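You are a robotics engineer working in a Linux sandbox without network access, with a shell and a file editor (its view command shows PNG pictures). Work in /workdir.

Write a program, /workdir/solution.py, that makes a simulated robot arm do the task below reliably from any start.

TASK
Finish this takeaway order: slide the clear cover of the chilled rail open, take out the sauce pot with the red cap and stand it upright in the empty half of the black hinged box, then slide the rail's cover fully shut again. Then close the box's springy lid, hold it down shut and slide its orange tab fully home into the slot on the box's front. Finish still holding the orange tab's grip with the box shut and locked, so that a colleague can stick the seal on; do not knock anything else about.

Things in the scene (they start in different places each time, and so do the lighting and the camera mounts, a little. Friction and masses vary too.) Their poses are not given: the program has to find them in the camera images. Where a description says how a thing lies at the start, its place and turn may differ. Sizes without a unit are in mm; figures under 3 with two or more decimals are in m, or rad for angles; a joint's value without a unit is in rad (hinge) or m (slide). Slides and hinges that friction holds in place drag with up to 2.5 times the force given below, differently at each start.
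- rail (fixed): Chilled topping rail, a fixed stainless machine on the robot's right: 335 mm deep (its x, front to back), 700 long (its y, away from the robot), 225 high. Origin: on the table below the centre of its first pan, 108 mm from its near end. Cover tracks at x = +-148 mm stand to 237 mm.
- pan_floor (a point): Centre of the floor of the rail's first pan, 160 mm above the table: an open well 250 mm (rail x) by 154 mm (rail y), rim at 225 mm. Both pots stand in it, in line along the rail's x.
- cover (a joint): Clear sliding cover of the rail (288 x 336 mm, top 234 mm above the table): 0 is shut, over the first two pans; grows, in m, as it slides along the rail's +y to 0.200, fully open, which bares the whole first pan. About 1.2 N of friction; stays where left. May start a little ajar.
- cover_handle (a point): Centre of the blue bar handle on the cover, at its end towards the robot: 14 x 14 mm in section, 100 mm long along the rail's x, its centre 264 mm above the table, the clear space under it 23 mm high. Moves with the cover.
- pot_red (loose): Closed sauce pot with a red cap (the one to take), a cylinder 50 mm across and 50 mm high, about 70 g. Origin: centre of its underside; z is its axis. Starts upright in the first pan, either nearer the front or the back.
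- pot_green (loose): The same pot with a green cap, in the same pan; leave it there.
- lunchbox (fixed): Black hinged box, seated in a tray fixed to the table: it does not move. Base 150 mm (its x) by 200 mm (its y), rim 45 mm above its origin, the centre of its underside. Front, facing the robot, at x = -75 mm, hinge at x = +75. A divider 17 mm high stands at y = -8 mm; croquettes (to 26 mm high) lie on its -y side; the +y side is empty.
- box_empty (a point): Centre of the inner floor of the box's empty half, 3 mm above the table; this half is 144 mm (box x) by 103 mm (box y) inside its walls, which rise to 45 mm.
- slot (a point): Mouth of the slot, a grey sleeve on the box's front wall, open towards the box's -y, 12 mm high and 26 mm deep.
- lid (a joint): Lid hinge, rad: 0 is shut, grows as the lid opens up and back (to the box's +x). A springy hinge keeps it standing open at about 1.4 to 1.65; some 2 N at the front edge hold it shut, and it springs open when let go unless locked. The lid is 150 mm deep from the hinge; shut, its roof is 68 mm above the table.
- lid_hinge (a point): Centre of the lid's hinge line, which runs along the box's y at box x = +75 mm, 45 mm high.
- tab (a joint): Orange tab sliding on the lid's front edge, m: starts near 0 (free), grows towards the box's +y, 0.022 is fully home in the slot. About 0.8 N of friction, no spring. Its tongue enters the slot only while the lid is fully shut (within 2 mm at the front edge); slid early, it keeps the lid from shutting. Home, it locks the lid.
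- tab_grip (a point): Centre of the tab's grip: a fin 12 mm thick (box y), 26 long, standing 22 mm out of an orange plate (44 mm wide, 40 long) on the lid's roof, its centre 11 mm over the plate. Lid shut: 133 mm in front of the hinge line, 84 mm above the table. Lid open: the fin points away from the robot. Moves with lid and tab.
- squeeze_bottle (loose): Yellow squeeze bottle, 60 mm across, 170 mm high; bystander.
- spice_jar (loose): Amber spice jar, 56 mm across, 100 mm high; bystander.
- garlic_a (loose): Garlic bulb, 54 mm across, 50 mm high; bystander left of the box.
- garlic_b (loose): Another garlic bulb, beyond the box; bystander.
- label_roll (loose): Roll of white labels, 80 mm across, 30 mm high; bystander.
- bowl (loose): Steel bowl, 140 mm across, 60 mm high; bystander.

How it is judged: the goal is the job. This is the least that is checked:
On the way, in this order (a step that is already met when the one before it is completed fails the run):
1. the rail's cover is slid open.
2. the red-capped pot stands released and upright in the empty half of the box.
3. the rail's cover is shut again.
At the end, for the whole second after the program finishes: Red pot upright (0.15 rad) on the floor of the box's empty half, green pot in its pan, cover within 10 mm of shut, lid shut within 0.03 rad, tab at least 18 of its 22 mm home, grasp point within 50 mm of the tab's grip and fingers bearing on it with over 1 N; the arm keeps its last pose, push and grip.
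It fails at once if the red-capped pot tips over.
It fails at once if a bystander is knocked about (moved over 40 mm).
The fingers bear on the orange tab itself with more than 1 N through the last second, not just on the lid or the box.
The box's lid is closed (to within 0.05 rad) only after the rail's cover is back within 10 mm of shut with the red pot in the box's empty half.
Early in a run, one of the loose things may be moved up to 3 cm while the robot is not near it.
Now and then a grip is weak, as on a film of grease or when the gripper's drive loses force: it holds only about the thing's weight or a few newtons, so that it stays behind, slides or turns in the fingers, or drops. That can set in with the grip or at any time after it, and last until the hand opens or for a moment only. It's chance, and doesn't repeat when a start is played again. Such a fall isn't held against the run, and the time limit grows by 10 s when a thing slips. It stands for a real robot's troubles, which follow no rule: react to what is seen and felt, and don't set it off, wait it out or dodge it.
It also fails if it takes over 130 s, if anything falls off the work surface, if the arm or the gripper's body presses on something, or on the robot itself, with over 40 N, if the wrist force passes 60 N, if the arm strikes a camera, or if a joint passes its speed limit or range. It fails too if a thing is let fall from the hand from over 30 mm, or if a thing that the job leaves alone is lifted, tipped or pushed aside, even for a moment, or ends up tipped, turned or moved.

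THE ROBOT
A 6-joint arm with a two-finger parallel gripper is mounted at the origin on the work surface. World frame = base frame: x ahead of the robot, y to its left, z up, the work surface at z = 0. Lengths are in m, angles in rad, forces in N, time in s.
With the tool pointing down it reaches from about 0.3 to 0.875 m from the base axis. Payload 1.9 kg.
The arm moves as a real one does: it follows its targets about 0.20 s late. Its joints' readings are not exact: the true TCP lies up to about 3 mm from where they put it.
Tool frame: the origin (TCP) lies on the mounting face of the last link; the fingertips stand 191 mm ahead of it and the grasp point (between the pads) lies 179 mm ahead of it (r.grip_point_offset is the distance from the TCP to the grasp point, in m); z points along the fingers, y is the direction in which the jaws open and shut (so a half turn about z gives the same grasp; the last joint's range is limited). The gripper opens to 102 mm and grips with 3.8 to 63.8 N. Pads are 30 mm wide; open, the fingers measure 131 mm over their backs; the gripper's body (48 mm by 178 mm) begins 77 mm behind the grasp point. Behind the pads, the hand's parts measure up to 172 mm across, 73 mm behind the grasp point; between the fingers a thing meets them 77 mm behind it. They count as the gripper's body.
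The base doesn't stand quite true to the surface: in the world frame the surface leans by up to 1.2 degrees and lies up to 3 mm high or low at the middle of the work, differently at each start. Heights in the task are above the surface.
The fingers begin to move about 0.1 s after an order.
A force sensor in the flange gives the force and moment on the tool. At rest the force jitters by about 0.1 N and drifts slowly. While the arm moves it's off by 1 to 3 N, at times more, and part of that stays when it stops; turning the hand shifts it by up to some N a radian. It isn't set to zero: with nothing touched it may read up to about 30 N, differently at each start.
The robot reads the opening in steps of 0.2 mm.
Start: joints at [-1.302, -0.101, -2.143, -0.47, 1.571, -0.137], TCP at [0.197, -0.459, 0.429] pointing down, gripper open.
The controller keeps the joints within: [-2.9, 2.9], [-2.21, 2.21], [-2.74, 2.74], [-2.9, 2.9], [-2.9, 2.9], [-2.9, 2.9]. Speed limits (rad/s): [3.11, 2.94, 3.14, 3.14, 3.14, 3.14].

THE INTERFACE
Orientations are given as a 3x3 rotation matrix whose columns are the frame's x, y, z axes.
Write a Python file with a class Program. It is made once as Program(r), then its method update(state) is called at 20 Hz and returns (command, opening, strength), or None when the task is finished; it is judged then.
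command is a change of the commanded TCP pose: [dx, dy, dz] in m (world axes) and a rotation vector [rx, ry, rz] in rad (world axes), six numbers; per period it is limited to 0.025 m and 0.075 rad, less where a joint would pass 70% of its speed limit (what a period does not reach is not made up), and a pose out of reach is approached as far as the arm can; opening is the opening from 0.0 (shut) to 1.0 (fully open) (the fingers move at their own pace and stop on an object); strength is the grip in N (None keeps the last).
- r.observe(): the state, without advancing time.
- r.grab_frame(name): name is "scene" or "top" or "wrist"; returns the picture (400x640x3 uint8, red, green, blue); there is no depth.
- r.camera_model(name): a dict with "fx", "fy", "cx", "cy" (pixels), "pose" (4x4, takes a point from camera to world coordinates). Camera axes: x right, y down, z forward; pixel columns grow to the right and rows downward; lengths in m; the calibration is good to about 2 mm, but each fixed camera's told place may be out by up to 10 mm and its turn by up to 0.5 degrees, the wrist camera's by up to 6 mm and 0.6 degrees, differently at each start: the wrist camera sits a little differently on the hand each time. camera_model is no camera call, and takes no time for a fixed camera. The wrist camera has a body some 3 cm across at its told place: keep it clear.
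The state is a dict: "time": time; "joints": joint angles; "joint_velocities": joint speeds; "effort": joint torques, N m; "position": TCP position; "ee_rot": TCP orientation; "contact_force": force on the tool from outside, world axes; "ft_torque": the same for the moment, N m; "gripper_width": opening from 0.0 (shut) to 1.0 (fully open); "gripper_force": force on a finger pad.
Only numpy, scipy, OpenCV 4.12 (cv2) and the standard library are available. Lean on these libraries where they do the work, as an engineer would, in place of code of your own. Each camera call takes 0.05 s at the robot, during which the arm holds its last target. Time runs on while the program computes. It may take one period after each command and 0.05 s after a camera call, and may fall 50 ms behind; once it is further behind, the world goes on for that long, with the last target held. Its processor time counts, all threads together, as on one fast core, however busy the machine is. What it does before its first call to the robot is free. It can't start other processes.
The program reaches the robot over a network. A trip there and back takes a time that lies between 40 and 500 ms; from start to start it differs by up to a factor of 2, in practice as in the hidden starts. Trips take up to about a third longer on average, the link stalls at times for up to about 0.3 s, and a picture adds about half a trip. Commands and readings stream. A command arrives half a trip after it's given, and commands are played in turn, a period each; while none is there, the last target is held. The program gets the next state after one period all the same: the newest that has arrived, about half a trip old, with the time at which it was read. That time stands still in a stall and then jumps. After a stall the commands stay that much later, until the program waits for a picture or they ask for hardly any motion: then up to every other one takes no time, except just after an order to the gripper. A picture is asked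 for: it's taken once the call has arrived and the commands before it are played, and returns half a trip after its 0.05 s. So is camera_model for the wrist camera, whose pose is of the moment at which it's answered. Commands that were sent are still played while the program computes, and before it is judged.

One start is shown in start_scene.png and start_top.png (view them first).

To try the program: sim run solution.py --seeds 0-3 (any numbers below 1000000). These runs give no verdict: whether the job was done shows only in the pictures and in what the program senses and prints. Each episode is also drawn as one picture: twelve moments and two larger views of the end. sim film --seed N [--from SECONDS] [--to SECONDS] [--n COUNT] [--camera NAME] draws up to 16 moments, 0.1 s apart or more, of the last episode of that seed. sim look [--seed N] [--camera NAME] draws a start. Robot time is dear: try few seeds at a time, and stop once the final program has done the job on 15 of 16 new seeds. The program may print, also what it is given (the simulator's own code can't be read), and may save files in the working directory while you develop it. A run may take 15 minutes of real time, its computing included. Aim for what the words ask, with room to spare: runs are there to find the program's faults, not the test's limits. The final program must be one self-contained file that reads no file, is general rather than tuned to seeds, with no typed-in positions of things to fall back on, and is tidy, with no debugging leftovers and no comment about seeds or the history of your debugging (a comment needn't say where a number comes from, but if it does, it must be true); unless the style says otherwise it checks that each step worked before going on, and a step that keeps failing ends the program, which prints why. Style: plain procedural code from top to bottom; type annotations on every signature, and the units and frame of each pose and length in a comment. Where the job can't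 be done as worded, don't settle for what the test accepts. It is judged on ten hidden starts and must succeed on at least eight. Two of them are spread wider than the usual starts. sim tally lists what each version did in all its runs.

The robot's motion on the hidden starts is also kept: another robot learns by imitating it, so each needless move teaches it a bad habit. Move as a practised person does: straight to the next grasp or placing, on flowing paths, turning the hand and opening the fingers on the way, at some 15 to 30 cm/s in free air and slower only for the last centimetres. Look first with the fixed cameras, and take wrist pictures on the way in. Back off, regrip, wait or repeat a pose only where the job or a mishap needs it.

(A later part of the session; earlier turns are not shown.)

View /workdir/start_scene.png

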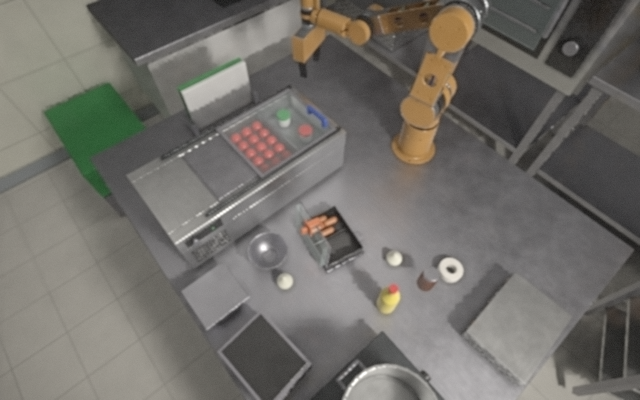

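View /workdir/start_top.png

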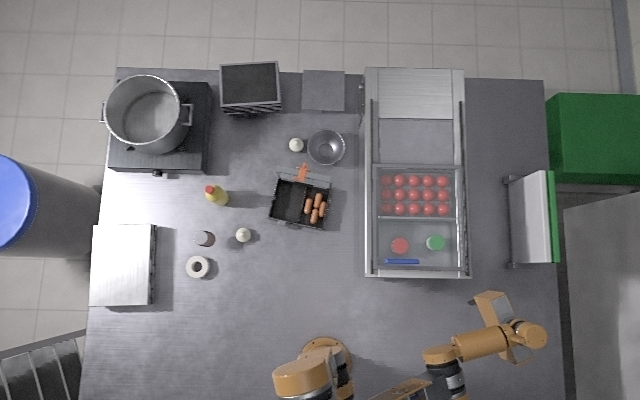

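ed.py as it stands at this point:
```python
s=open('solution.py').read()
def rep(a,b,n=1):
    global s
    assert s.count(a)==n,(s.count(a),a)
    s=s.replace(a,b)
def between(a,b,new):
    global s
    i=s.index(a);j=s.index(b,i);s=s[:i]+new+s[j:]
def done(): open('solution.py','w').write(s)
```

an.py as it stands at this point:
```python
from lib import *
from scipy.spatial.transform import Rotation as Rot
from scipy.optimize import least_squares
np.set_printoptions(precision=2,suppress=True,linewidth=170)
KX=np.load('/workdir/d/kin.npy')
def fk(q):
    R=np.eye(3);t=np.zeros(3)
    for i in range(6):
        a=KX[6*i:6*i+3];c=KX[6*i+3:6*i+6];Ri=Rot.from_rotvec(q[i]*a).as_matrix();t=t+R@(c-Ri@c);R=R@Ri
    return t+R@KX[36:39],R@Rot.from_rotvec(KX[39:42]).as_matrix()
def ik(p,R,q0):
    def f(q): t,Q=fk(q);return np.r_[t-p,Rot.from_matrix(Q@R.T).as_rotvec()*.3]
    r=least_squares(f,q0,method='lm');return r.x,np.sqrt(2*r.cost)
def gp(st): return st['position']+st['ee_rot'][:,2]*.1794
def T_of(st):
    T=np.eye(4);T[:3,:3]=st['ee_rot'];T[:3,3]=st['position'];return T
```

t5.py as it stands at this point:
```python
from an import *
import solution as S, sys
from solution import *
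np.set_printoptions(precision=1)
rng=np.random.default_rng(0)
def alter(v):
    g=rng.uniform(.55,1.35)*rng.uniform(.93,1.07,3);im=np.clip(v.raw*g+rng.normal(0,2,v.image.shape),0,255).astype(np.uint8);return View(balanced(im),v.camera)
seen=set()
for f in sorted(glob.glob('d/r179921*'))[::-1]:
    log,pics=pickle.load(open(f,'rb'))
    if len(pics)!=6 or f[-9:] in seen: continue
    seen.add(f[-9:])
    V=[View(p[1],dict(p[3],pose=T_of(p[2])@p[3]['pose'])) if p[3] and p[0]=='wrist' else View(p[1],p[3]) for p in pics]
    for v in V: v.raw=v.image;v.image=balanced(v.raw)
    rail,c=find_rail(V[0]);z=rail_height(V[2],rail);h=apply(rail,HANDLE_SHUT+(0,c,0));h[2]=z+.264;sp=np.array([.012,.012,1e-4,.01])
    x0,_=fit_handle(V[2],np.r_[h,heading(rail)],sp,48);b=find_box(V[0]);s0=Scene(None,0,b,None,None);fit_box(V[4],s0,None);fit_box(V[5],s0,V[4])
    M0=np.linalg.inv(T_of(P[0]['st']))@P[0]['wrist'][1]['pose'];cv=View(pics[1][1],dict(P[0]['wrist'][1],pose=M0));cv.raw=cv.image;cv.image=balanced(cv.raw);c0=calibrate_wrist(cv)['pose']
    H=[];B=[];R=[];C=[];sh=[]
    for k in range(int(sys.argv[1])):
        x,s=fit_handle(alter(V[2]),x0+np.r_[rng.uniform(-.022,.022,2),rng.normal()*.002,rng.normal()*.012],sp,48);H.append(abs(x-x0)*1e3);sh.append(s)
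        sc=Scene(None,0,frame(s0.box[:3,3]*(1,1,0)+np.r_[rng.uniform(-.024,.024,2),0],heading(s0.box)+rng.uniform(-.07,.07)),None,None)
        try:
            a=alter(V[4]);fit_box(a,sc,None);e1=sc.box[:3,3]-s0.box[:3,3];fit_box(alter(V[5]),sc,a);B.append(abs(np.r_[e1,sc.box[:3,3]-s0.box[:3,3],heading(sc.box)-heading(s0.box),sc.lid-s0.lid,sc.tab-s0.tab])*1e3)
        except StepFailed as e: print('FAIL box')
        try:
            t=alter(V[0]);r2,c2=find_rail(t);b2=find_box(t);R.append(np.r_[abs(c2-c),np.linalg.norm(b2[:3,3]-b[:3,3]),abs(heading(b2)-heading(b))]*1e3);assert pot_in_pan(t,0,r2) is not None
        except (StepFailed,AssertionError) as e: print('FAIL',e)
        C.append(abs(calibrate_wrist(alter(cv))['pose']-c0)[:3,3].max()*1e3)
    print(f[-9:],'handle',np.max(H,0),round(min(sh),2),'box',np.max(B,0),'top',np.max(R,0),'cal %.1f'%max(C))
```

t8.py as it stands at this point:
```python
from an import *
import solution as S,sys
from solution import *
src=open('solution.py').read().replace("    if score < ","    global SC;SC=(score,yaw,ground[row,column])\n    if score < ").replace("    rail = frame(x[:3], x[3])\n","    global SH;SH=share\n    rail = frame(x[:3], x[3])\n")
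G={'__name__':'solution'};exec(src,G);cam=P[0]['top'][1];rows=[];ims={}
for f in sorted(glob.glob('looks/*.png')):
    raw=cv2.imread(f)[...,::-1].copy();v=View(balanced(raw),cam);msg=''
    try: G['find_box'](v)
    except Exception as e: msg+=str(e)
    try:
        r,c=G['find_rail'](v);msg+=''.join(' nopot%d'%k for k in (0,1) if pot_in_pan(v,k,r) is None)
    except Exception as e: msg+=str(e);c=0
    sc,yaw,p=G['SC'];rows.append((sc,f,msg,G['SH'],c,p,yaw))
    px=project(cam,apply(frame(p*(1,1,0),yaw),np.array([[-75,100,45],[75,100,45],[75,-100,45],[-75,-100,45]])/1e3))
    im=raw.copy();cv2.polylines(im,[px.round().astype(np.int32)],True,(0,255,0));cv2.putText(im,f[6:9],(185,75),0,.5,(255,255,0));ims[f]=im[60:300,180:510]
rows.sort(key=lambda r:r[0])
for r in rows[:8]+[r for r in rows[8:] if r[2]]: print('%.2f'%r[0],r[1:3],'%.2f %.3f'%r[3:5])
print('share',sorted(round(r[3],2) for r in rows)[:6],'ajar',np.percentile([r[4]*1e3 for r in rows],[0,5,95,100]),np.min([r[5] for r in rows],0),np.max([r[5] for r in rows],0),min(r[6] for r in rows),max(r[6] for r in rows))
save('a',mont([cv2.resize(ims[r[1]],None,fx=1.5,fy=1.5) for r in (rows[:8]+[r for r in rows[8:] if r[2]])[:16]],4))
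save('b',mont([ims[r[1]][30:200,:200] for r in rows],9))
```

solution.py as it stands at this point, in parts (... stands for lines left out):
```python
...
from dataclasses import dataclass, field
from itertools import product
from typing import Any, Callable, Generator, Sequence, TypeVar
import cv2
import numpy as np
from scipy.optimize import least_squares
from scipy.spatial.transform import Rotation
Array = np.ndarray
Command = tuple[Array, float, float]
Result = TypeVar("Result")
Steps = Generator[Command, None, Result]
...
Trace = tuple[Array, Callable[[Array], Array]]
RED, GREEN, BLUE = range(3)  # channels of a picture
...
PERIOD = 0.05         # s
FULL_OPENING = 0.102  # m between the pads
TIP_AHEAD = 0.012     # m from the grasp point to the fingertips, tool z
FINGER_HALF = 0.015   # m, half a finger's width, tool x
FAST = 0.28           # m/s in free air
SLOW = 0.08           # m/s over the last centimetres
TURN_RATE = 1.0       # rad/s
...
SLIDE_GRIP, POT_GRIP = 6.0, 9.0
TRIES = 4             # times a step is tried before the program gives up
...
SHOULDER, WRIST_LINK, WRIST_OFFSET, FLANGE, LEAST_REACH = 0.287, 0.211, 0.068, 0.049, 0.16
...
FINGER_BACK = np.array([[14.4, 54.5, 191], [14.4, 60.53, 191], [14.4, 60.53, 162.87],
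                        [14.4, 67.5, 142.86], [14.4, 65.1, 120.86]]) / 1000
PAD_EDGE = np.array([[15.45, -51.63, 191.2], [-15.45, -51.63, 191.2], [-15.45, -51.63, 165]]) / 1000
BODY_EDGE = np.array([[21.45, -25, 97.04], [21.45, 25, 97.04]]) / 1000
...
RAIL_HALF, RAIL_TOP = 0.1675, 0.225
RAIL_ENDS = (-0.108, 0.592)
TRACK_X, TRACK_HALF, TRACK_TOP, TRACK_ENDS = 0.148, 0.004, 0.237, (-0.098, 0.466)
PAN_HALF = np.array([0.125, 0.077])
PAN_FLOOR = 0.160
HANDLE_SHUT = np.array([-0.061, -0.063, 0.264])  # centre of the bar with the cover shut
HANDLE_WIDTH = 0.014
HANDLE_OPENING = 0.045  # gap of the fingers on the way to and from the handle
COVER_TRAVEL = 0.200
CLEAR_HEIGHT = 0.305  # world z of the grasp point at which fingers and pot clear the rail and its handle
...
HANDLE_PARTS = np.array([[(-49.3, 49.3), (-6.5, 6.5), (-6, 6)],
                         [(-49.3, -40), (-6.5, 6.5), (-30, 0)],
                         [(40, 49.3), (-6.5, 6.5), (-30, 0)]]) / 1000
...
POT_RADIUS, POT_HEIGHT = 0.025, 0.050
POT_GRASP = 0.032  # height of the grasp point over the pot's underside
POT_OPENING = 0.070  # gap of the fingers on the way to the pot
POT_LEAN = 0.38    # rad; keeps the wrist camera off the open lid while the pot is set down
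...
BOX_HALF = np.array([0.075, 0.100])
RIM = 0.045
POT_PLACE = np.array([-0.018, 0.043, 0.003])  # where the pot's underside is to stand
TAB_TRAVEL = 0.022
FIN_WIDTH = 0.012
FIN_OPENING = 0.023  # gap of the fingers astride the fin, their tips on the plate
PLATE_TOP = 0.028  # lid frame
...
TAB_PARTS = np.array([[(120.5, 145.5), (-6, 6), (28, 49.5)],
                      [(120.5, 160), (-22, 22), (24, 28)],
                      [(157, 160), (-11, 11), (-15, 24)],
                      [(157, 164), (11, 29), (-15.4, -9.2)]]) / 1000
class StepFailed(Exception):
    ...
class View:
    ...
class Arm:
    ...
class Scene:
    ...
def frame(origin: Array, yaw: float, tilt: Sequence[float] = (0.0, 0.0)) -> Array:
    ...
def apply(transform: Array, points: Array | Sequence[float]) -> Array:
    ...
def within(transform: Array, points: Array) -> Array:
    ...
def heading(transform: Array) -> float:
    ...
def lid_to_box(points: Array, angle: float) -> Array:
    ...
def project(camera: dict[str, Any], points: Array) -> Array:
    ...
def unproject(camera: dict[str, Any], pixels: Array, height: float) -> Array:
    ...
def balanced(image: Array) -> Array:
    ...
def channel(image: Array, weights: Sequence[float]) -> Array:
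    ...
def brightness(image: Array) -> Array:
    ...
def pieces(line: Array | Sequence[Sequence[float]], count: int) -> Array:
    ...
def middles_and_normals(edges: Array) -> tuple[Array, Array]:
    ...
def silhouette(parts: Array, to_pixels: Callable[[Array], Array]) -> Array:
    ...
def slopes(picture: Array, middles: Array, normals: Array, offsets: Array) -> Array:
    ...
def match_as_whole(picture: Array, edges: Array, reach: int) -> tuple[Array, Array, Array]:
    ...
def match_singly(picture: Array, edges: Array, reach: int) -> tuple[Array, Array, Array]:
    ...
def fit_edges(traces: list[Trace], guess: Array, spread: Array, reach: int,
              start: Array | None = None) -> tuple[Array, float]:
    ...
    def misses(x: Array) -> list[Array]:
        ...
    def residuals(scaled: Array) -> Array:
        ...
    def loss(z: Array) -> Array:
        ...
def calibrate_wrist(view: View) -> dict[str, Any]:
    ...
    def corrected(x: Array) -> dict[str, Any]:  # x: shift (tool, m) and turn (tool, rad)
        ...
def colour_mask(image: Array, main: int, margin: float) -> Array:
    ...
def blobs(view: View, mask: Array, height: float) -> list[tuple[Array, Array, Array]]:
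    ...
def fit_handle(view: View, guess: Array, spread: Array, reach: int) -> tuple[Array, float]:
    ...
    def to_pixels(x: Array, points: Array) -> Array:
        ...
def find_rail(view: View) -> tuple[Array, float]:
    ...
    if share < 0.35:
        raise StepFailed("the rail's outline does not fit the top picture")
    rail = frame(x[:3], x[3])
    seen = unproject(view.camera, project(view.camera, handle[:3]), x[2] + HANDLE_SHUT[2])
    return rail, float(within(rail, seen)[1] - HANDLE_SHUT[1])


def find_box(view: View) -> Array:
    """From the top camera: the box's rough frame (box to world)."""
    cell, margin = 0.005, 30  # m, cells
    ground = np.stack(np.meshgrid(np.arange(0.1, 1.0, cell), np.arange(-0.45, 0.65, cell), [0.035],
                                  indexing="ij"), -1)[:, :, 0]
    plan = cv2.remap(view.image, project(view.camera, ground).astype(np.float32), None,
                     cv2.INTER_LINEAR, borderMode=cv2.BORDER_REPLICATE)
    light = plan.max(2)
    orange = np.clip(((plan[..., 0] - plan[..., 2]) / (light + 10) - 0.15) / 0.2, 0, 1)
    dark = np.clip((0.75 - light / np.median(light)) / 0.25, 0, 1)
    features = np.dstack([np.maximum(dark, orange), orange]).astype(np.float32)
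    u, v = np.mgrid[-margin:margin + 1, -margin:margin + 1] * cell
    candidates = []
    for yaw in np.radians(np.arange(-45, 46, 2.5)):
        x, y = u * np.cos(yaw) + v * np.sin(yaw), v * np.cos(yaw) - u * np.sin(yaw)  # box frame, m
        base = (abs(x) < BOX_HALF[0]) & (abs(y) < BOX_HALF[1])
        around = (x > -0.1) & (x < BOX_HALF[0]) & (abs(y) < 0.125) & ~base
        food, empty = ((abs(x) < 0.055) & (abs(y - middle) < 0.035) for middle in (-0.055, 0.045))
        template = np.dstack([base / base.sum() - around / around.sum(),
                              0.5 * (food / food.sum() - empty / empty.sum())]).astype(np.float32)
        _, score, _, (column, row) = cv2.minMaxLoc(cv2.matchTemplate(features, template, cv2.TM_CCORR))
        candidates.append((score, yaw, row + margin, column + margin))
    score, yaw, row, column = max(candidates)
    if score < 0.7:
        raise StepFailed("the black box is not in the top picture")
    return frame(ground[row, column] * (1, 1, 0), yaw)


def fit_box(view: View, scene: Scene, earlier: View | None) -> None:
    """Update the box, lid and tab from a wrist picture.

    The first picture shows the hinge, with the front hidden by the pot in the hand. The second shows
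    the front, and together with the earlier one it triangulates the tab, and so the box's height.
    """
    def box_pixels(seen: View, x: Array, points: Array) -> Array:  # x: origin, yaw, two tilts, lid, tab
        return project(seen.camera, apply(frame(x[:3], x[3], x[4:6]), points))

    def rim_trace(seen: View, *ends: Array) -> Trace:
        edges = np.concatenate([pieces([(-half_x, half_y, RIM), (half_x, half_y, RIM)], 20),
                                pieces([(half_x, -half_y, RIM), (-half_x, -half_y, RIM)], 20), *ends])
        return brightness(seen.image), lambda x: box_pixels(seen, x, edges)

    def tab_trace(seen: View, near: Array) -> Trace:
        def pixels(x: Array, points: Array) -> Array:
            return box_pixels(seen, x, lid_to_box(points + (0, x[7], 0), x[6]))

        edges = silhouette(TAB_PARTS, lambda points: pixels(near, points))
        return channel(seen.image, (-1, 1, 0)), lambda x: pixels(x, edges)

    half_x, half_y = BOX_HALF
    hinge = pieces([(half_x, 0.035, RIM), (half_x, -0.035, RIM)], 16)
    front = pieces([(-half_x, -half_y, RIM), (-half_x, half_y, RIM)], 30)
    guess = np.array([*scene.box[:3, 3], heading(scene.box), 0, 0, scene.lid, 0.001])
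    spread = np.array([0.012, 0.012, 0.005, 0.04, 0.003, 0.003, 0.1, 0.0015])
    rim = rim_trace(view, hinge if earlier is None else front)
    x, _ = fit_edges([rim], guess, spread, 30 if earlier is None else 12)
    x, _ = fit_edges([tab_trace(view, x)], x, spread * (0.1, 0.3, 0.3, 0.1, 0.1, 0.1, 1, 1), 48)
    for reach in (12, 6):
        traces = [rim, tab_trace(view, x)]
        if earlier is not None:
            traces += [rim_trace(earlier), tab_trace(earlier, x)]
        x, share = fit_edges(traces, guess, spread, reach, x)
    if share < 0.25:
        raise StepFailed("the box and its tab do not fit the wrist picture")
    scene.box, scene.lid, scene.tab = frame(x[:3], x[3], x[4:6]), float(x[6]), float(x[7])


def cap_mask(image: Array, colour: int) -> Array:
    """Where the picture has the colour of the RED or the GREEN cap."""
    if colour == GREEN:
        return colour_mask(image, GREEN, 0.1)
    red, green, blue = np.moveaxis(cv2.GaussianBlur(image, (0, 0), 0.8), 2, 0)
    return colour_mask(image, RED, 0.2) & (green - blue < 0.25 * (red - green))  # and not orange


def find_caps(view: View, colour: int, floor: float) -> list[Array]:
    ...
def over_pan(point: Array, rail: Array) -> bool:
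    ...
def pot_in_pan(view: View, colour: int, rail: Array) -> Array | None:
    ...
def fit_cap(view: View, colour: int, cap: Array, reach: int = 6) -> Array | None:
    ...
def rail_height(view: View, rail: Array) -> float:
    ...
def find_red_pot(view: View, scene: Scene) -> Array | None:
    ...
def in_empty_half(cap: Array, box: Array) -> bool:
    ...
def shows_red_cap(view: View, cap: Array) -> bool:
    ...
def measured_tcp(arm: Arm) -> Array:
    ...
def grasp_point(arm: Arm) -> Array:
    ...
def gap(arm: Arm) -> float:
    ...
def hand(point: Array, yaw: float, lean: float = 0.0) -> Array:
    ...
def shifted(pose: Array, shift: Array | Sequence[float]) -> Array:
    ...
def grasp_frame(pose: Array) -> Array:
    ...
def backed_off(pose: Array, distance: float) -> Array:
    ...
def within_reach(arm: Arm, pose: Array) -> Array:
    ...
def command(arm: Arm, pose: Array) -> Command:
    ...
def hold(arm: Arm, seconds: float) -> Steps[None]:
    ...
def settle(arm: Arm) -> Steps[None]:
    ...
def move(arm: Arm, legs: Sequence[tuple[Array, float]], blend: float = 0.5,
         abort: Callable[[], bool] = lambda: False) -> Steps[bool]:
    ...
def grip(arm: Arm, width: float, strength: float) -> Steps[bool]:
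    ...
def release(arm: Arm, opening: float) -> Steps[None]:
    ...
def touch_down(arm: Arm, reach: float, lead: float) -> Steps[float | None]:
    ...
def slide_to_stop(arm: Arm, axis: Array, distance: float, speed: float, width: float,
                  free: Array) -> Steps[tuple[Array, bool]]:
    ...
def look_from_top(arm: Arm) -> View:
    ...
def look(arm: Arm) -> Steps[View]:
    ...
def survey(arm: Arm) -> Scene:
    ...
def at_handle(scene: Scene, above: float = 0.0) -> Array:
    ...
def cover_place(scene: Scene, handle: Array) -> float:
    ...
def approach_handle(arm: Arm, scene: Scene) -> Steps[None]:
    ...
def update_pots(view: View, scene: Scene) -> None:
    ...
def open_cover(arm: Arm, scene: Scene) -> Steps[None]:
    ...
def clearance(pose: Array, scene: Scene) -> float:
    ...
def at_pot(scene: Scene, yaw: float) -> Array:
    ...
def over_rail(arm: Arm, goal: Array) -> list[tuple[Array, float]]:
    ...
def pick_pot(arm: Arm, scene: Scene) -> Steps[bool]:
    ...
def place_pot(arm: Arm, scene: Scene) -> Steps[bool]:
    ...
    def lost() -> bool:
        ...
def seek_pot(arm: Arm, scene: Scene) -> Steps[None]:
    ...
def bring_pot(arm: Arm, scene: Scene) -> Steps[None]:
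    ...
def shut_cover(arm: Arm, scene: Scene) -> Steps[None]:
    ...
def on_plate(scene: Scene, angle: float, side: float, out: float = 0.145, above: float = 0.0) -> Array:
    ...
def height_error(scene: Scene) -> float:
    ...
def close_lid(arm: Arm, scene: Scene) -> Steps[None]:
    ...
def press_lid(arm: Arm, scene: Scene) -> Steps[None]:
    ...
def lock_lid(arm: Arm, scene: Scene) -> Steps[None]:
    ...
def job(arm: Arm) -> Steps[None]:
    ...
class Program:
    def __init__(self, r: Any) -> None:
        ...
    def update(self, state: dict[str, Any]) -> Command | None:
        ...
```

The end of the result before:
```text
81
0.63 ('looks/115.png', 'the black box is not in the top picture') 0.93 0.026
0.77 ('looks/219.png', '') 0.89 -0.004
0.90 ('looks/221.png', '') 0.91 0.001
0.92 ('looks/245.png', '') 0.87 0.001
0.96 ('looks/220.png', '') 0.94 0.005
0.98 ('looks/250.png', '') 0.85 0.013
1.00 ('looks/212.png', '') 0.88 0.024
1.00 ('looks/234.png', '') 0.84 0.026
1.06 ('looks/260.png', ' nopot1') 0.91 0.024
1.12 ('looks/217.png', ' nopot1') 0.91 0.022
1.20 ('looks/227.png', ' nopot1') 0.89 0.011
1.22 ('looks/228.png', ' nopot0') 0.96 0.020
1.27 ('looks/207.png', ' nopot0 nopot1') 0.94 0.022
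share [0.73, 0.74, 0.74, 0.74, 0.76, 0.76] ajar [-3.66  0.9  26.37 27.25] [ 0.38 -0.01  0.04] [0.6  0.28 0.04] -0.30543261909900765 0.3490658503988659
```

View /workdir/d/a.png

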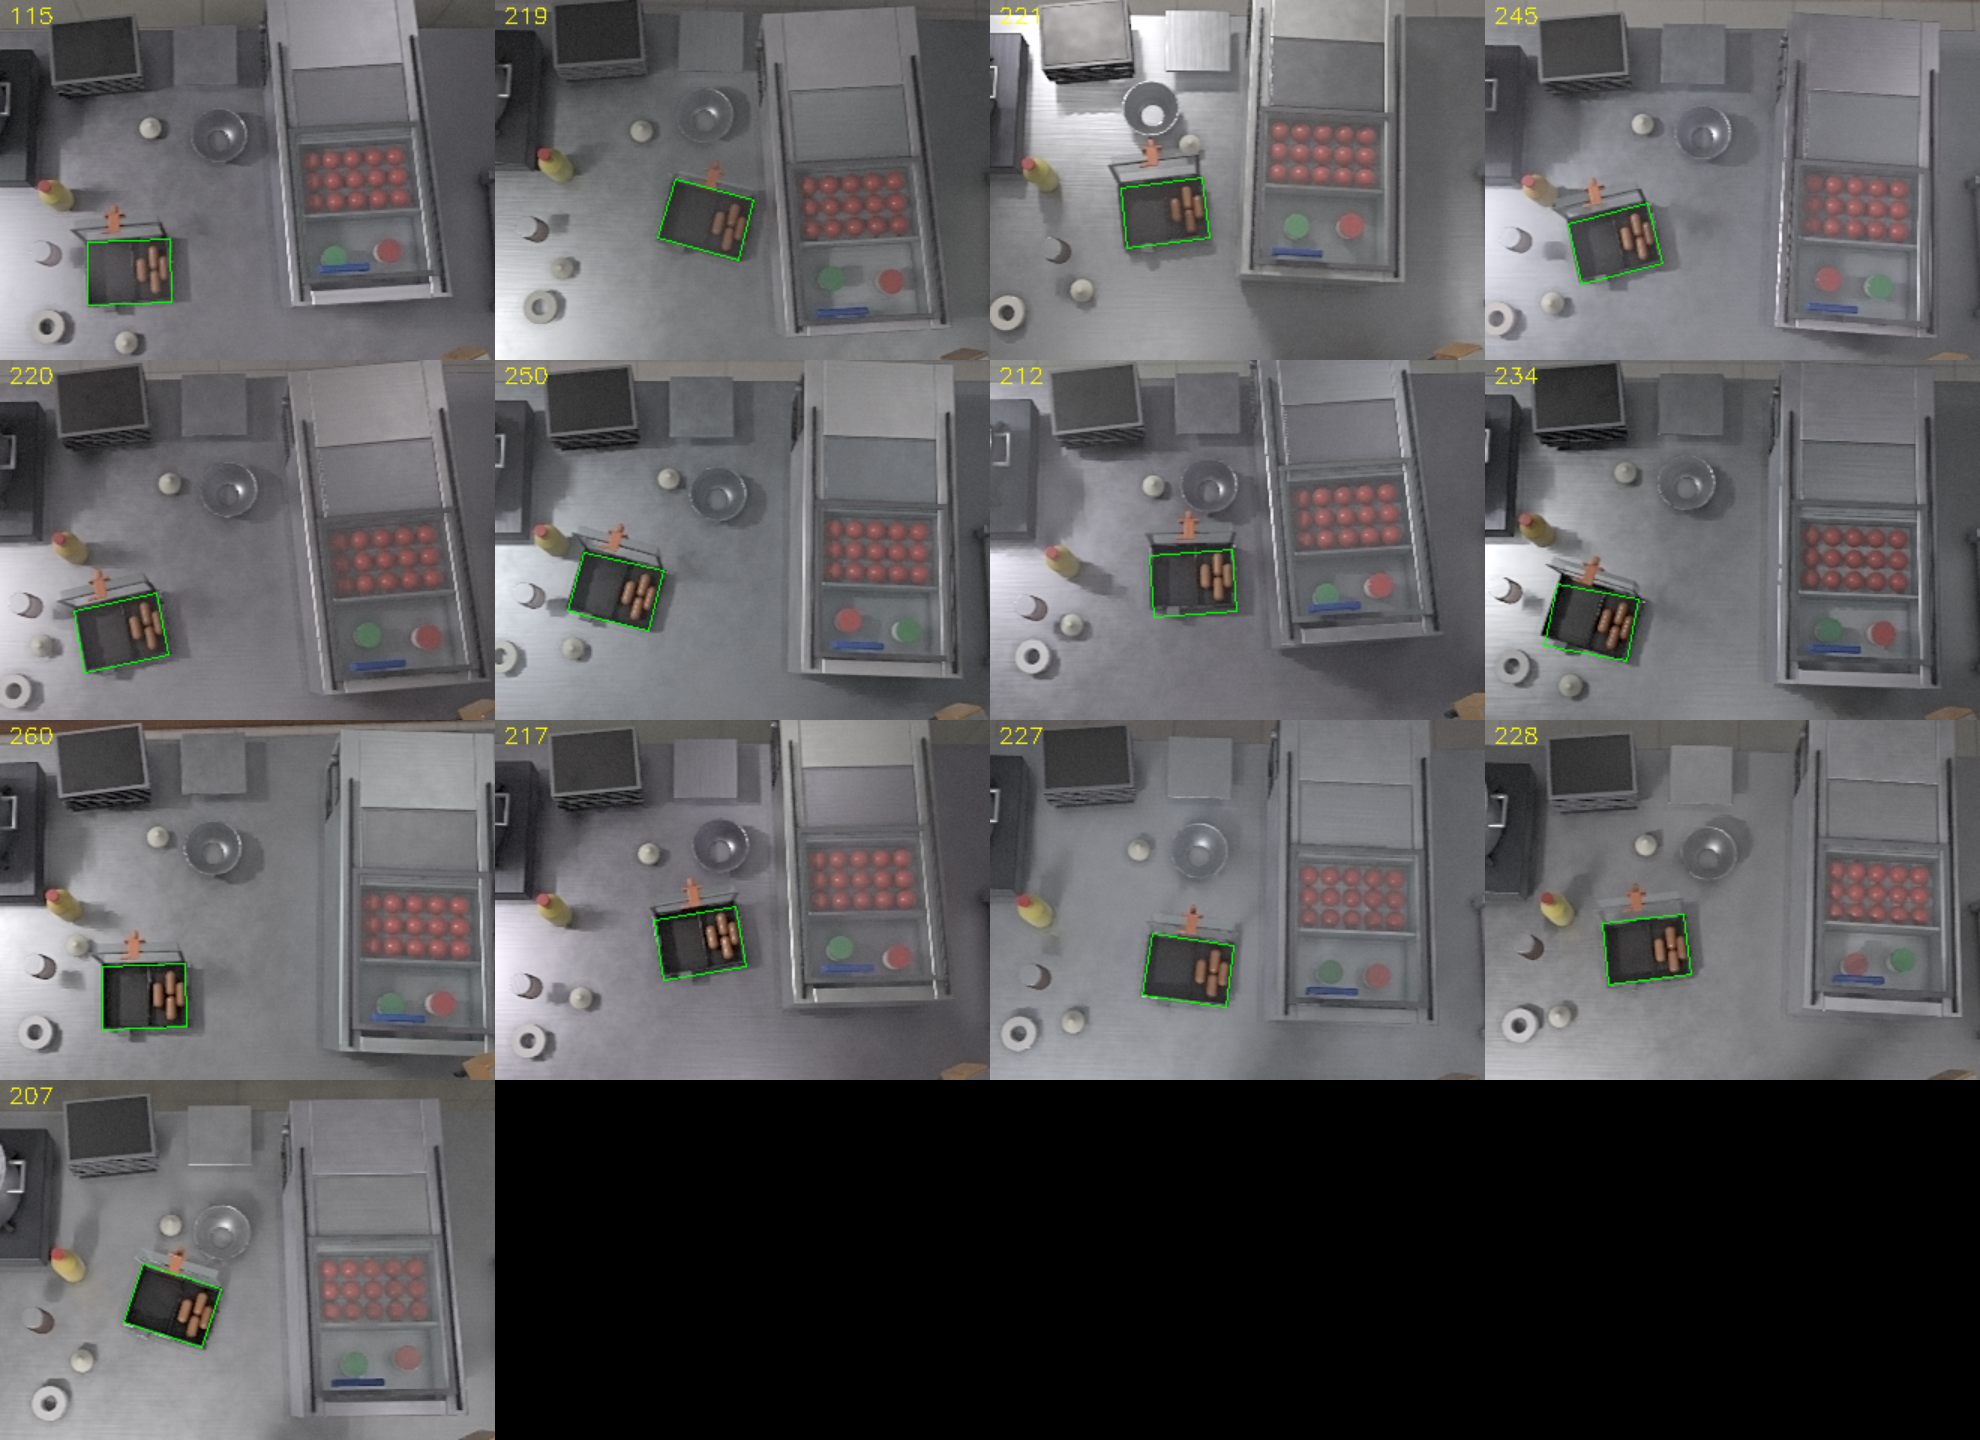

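```bash
cd /workdir; python3 - <<'E'
from ed import *
rep("    dark = np.clip((0.75 - light / np.median(light)) / 0.25, 0, 1)\n","""    table = cv2.medianBlur(np.clip(light, 1, 255).astype(np.uint8), 4 * margin + 1)
    dark = np.clip((0.85 - light / table) / 0.25, 0, 1)
""")
rep("if score < 0.7:","if score < 0.5:")
done()
E
cat >> t8.py <<'E'
for k in ('207','228','227','217','260'):
    raw=cv2.imread('looks/%s.png'%k)[...,::-1].copy();v=View(balanced(raw),cam);r,c=find_rail(v)
    for col in (0,1): print(k,col,[(within(r,c)[:2]*1e3,s*1e3) for c,s,_ in blobs(v,cap_mask(v.image,col),r[2,3]+.21) if over_pan(c,r)])
    for x in (-.055,.055):
        u=project(cam,apply(r,(x,0,.21))).round().astype(int);print('   ',v.image[u[1]-2:u[1]+3,u[0]-2:u[0]+3].mean((0,1)))
# best false score with the box painted out
fs=[]
for sc,f,msg,sh,c,p,yaw in rows[::3]:
    raw=cv2.imread(f)[...,::-1].copy();u=project(cam,p).round().astype(int);m=np.zeros((400,640),np.uint8);cv2.circle(m,tuple(int(a) for a in u),48,255,-1)
    try: G['find_box'](View(balanced(cv2.inpaint(raw,m,3,cv2.INPAINT_TELEA)),cam))
    except Exception: pass
    fs.append(round(G['SC'][0],2))
print(sorted(fs))
E
OMP_NUM_THREADS=1 python3 t8.py
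```

View /workdir/d/b.png

```text
0.79 ('looks/115.png', '') 0.93 0.026
0.83 ('looks/219.png', '') 0.89 -0.004
0.92 ('looks/220.png', '') 0.94 0.005
0.92 ('looks/221.png', '') 0.91 0.001
0.92 ('looks/245.png', '') 0.87 0.001
0.93 ('looks/248.png', '') 0.80 0.026
0.93 ('looks/230.png', '') 0.81 0.005
0.94 ('looks/250.png', '') 0.85 0.013
0.96 ('looks/260.png', ' nopot1') 0.91 0.024
1.04 ('looks/217.png', ' nopot1') 0.91 0.022
1.09 ('looks/228.png', ' nopot0') 0.96 0.020
1.15 ('looks/227.png', ' nopot1') 0.89 0.011
1.22 ('looks/207.png', ' nopot0 nopot1') 0.94 0.022
share [0.73, 0.74, 0.74, 0.74, 0.76, 0.76] ajar [-3.66  0.9  26.37 27.25] [ 0.38 -0.01  0.04] [0.6  0.29 0.04] -0.30543261909900765 0.4363323129985824
207 0 [(array([59.81,  9.61]), array([6.36, 6.68]))]
207 1 [(array([-51.34,  -1.9 ]), array([7.26, 8.24]))]
    [ 92.08 120.96 103.09]
    [130.21  99.37 100.85]
228 0 [(array([-54.17,  -2.33]), array([6.8 , 7.85]))]
228 1 [(array([48.87,  9.64]), array([10.78, 11.14]))]
    [143.66 104.47 106.66]
    [ 94.25 131.79 107.67]
227 0 [(array([ 49.45, -11.53]), array([ 9.71, 10.02]))]
227 1 []
    [103.3  125.78 111.52]
    [148.27 105.17 106.25]
217 0 [(array([ 62.  , -13.34]), array([11.19, 11.38]))]
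217 1 [(array([-61.55,   9.64]), array([9.21, 9.25]))]
    [104.49 139.58 117.44]
    [149.7   98.4  101.48]
260 0 [(array([47.05, -3.37]), array([10.98, 11.48]))]
260 1 [(array([-56.04,  -6.45]), array([6.01, 8.05]))]
    [ 98.58 133.84 114.32]
    [155.71  96.6  100.24]
[0.48, 0.49, 0.5, 0.5, 0.51, 0.51, 0.51, 0.52, 0.53, 0.54, 0.54, 0.55, 0.55, 0.56, 0.57, 0.57, 0.57, 0.58, 0.6, 0.62, 0.64, 0.66, 0.67, 0.71, 0.73, 0.73, 0.75]
```

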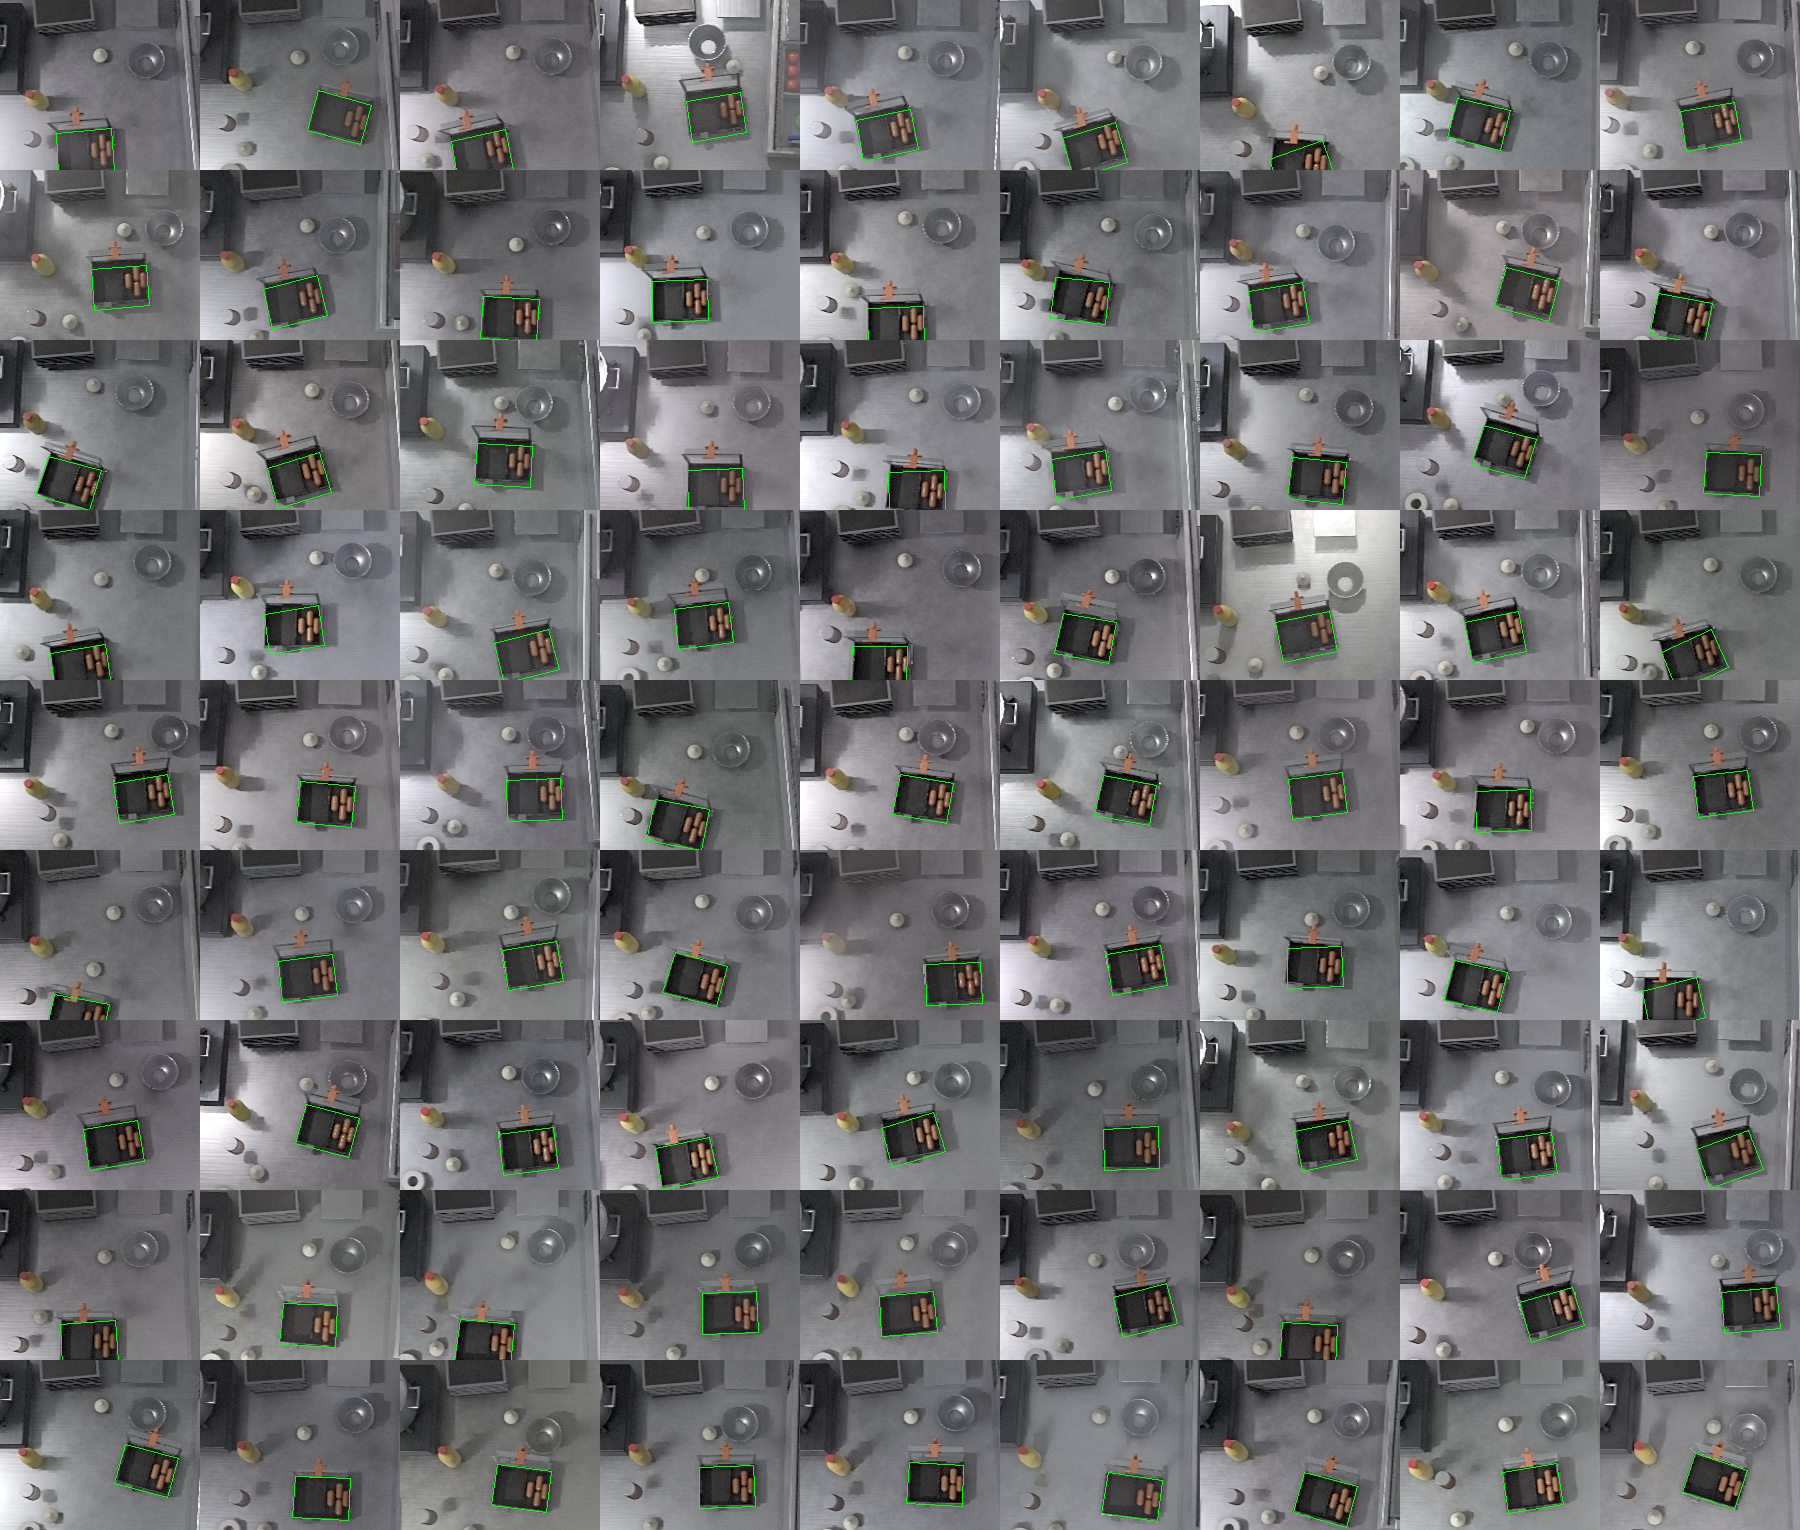

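```bash
cd /workdir; python3 - <<'E'
from ed import *
between("def find_box(","def fit_box(",'''def find_box(view: View) -> Array:
    """From the top camera: the box's rough frame (box to world), by its dark rim and its croquettes."""
    cell, margin, band = 0.004, 36, 0.008  # m, cells, m
    ground = np.stack(np.meshgrid(np.arange(0.1, 1.0, cell), np.arange(-0.4, 0.6, cell), [RIM - 0.005],
                                  indexing="ij"), -1)[:, :, 0]
    plan = cv2.remap(view.image, project(view.camera, ground).astype(np.float32), None,
                     cv2.INTER_LINEAR, borderMode=cv2.BORDER_REPLICATE)
    red, green, blue = np.moveaxis(plan, 2, 0)
    orange = np.clip((np.minimum(red - green, 2.5 * (green - blue)) / (red + 10) - 0.08) / 0.1, 0, 1)
    dark = np.clip(1 - blue / np.median(blue), -0.2, 1)
    features = np.dstack([dark, orange]).astype(np.float32)
    u, v = np.mgrid[-margin:margin + 1, -margin:margin + 1] * cell
    candidates = []
    for yaw in np.radians(np.arange(-45, 46, 2.5)):
        x, y = u * np.cos(yaw) + v * np.sin(yaw), v * np.cos(yaw) - u * np.sin(yaw)  # box frame, m
        beyond = np.maximum(abs(x) - BOX_HALF[0], abs(y) - BOX_HALF[1])  # m outside the rim
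        rim = -beyond * np.exp(-(beyond / band) ** 2)
        food, empty = ((abs(x) < 0.06) & (abs(y - middle) < 0.04) for middle in (-0.055, 0.045))
        template = np.dstack([np.maximum(rim, 0) / rim[rim > 0].sum() - np.minimum(rim, 0) / rim[rim < 0].sum(),
                              food / food.sum() - empty / empty.sum()]).astype(np.float32)
        _, score, _, (column, row) = cv2.minMaxLoc(cv2.matchTemplate(features, template, cv2.TM_CCORR))
        candidates.append((score, yaw, row + margin, column + margin))
    score, yaw, row, column = max(candidates)
    if score < 0.4:
        raise StepFailed("the black box is not in the top picture")
    return frame(ground[row, column] * (1, 1, 0), yaw)


''')
rep("colour_mask(image, GREEN, 0.1)","colour_mask(image, GREEN, 0.05)")
rep("colour_mask(image, RED, 0.2)","colour_mask(image, RED, 0.13)")
done()
E
cat > t9.py <<'E'
from an import *
from solution import *
import time
np.set_printoptions(precision=1)
seen=set()
for f in sorted(glob.glob('d/r179921*'))[::-1]:
    log,pics=pickle.load(open(f,'rb'))
    if len(pics)!=6 or f[-9:] in seen: continue
    seen.add(f[-9:])
    V=[View(balanced(p[1]),dict(p[3],pose=T_of(p[2])@p[3]['pose'])) if p[3] and p[0]=='wrist' else View(balanced(p[1]),p[3]) for p in pics]
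    t=time.process_time();b=find_box(V[0]);t=time.process_time()-t;rail,c=find_rail(V[0]);s=Scene(rail,c,b,None,None);fit_box(V[4],s,None);fit_box(V[5],s,V[4])
    print(f[-9:],(b-s.box)[:2,3]*1e3,'%.1f deg %.2fs'%(np.degrees(heading(b)-heading(s.box)),t),[None if x is None else within(rail,x)[:2]*1e3 for x in [pot_in_pan(V[k],col,rail) for col in (0,1) for k in (0,2,3)]],find_red_pot(V[3],s) is not None,shows_red_cap(V[5],apply(s.box,POT_PLACE+(0,0,.05))),shows_red_cap(V[5],apply(s.box,(0,-.05,.05))))
E
sed -i "/^for k in ('207'/,+4d; s/\[30:200,:200\]/[50:220,:200]/" t8.py; OMP_NUM_THREADS=1 python3 t8.py;  OMP_NUM_THREADS=1 python3 t9.py | sed 's/array//g'
```

View /workdir/d/b.png

```text
0.76 ('looks/219.png', '') 0.89 -0.004
0.89 ('looks/115.png', '') 0.93 0.026
0.96 ('looks/245.png', '') 0.87 0.001
0.97 ('looks/221.png', '') 0.91 0.001
1.02 ('looks/261.png', '') 0.76 0.016
1.03 ('looks/222.png', '') 0.89 0.006
1.03 ('looks/249.png', '') 0.94 0.011
1.03 ('looks/273.png', '') 0.81 0.010
share [0.73, 0.74, 0.74, 0.74, 0.76, 0.76] ajar [-3.66  0.9  26.37 27.25] [ 0.39 -0.02  0.04] [0.62 0.28 0.04] -0.30543261909900765 0.30543261909900765
[0.09, 0.1, 0.12, 0.12, 0.12, 0.13, 0.13, 0.14, 0.14, 0.14, 0.16, 0.16, 0.16, 0.16, 0.17, 0.17, 0.17, 0.18, 0.18, 0.18, 0.19, 0.19, 0.2, 0.21, 0.21, 0.22, 0.22]
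34258.pkl [-14.5   2.7] -1.1 deg 0.15s [([-59. ,   5.8]), ([-62.,  20.]), ([-56.6,  14.9]), ([58.8,  6.9]), ([61.5, 20. ]), ([65.2, 15.9])] True True False
32391.pkl [ 1.3 10.7] -2.0 deg 0.13s [([-51.3, -10.8]), ([-39.3, -12.7]), ([-38.8, -14.5]), ([57.9, -2.8]), ([69.7, -4.9]), ([71.3, -6.6])] True True False
36302.pkl [-3.7 -1.8] -1.3 deg 0.13s [([-52.6,  -4.2]), ([-54.6,   6.2]), ([-50.4,  -4.4]), ([60.9, -7.3]), ([64.3,  5. ]), ([67.7,  2.1])] True True False
34568.pkl [-2.3  8.7] -3.3 deg 0.13s [([48.4,  5.2]), ([59.1,  2.8]), ([59.3,  3.2]), ([-50.6,  -0.4]), ([-37.4,  -3.2]), ([-31.3,  -5.5])] True True False
37153.pkl [15.5  6.6] -1.1 deg 0.12s [([62.7, 11.2]), ([66.9,  4.1]), ([70.1,  3.7]), ([-63.9,   9.9]), ([-56.8,   2.9]), None] True True False
31765.pkl [2.9 5.9] -0.4 deg 0.13s [([-49.7,  -5.3]), ([-42. ,  -1.8]), ([-41.9,  -3.4]), ([63.4, -0.6]), ([67.6,  4. ]), ([71.5,  2.9])] True True False
32815.pkl [-13.8  -1. ] -1.1 deg 0.13s [([-63.8,   9.1]), ([-63.7,  22.6]), ([-64.1,  21. ]), ([62.4,  1.4]), ([62.7, 15.1]), ([61.1, 13.6])] True True False
36727.pkl [8.3 2.2] -2.0 deg 0.13s [([-53.2,   8.6]), ([-46.2,   3.6]), ([-48.4,   2.1]), ([47.4, -3.5]), ([53.4, -7.6]), ([49.8, -8.7])] True True False
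34692.pkl [-3.1  0.1] -0.9 deg 0.13s [([53.6,  9.1]), ([56.7, 17.7]), ([56.9, 15.4]), ([-57. ,  -5.9]), ([-58.2,   3. ]), ([-43. ,  -4.9])] True True False
34057.pkl [-2.8 -9.3] -2.5 deg 0.13s [([-50.7,  -2.6]), ([-60.2,   1.8]), ([-59.4,  -1.8]), ([49.2, -1.9]), ([40. ,  3.1]), ([39. ,  0.6])] True True False
29864.pkl [-0.6 -4.1] -2.8 deg 0.13s [([60.6, -2.3]), ([57.4, -2. ]), ([57.9, -2.7]), ([-59.9,   8. ]), ([-64.1,   8.1]), None] True True False
33480.pkl [ 0.2 -4.1] -1.7 deg 0.14s [([-64.6,  -3.2]), ([-66.9,   1.8]), ([-66.1,  -0.6]), ([47.1, 10.9]), ([47.2, 17.6]), ([46.5, 15.9])] True True False
34482.pkl [-2.3 -6.6] -0.1 deg 0.14s [([-48.8,   1.1]), ([-50.7,   2.8]), ([-51.8,   1. ]), ([ 58.8, -11.3]), ([ 56.1, -10.9]), ([ 53. , -11.9])] True True False
32888.pkl [ -4.2 -11.7] -0.4 deg 0.12s [([ 58.4, -11.4]), ([ 52.2, -10.2]), ([52. , -9.7]), ([-64.4,  -2.7]), ([-64.7,  -3.2]), None] True True False
02406.pkl [-8.   7.8] -0.3 deg 0.13s [([ 56.7, -12.1]), ([69.7, -3. ]), ([69.4, -6. ]), ([-59.6,  -2.1]), ([-51.2,   7. ]), None] True True False
```

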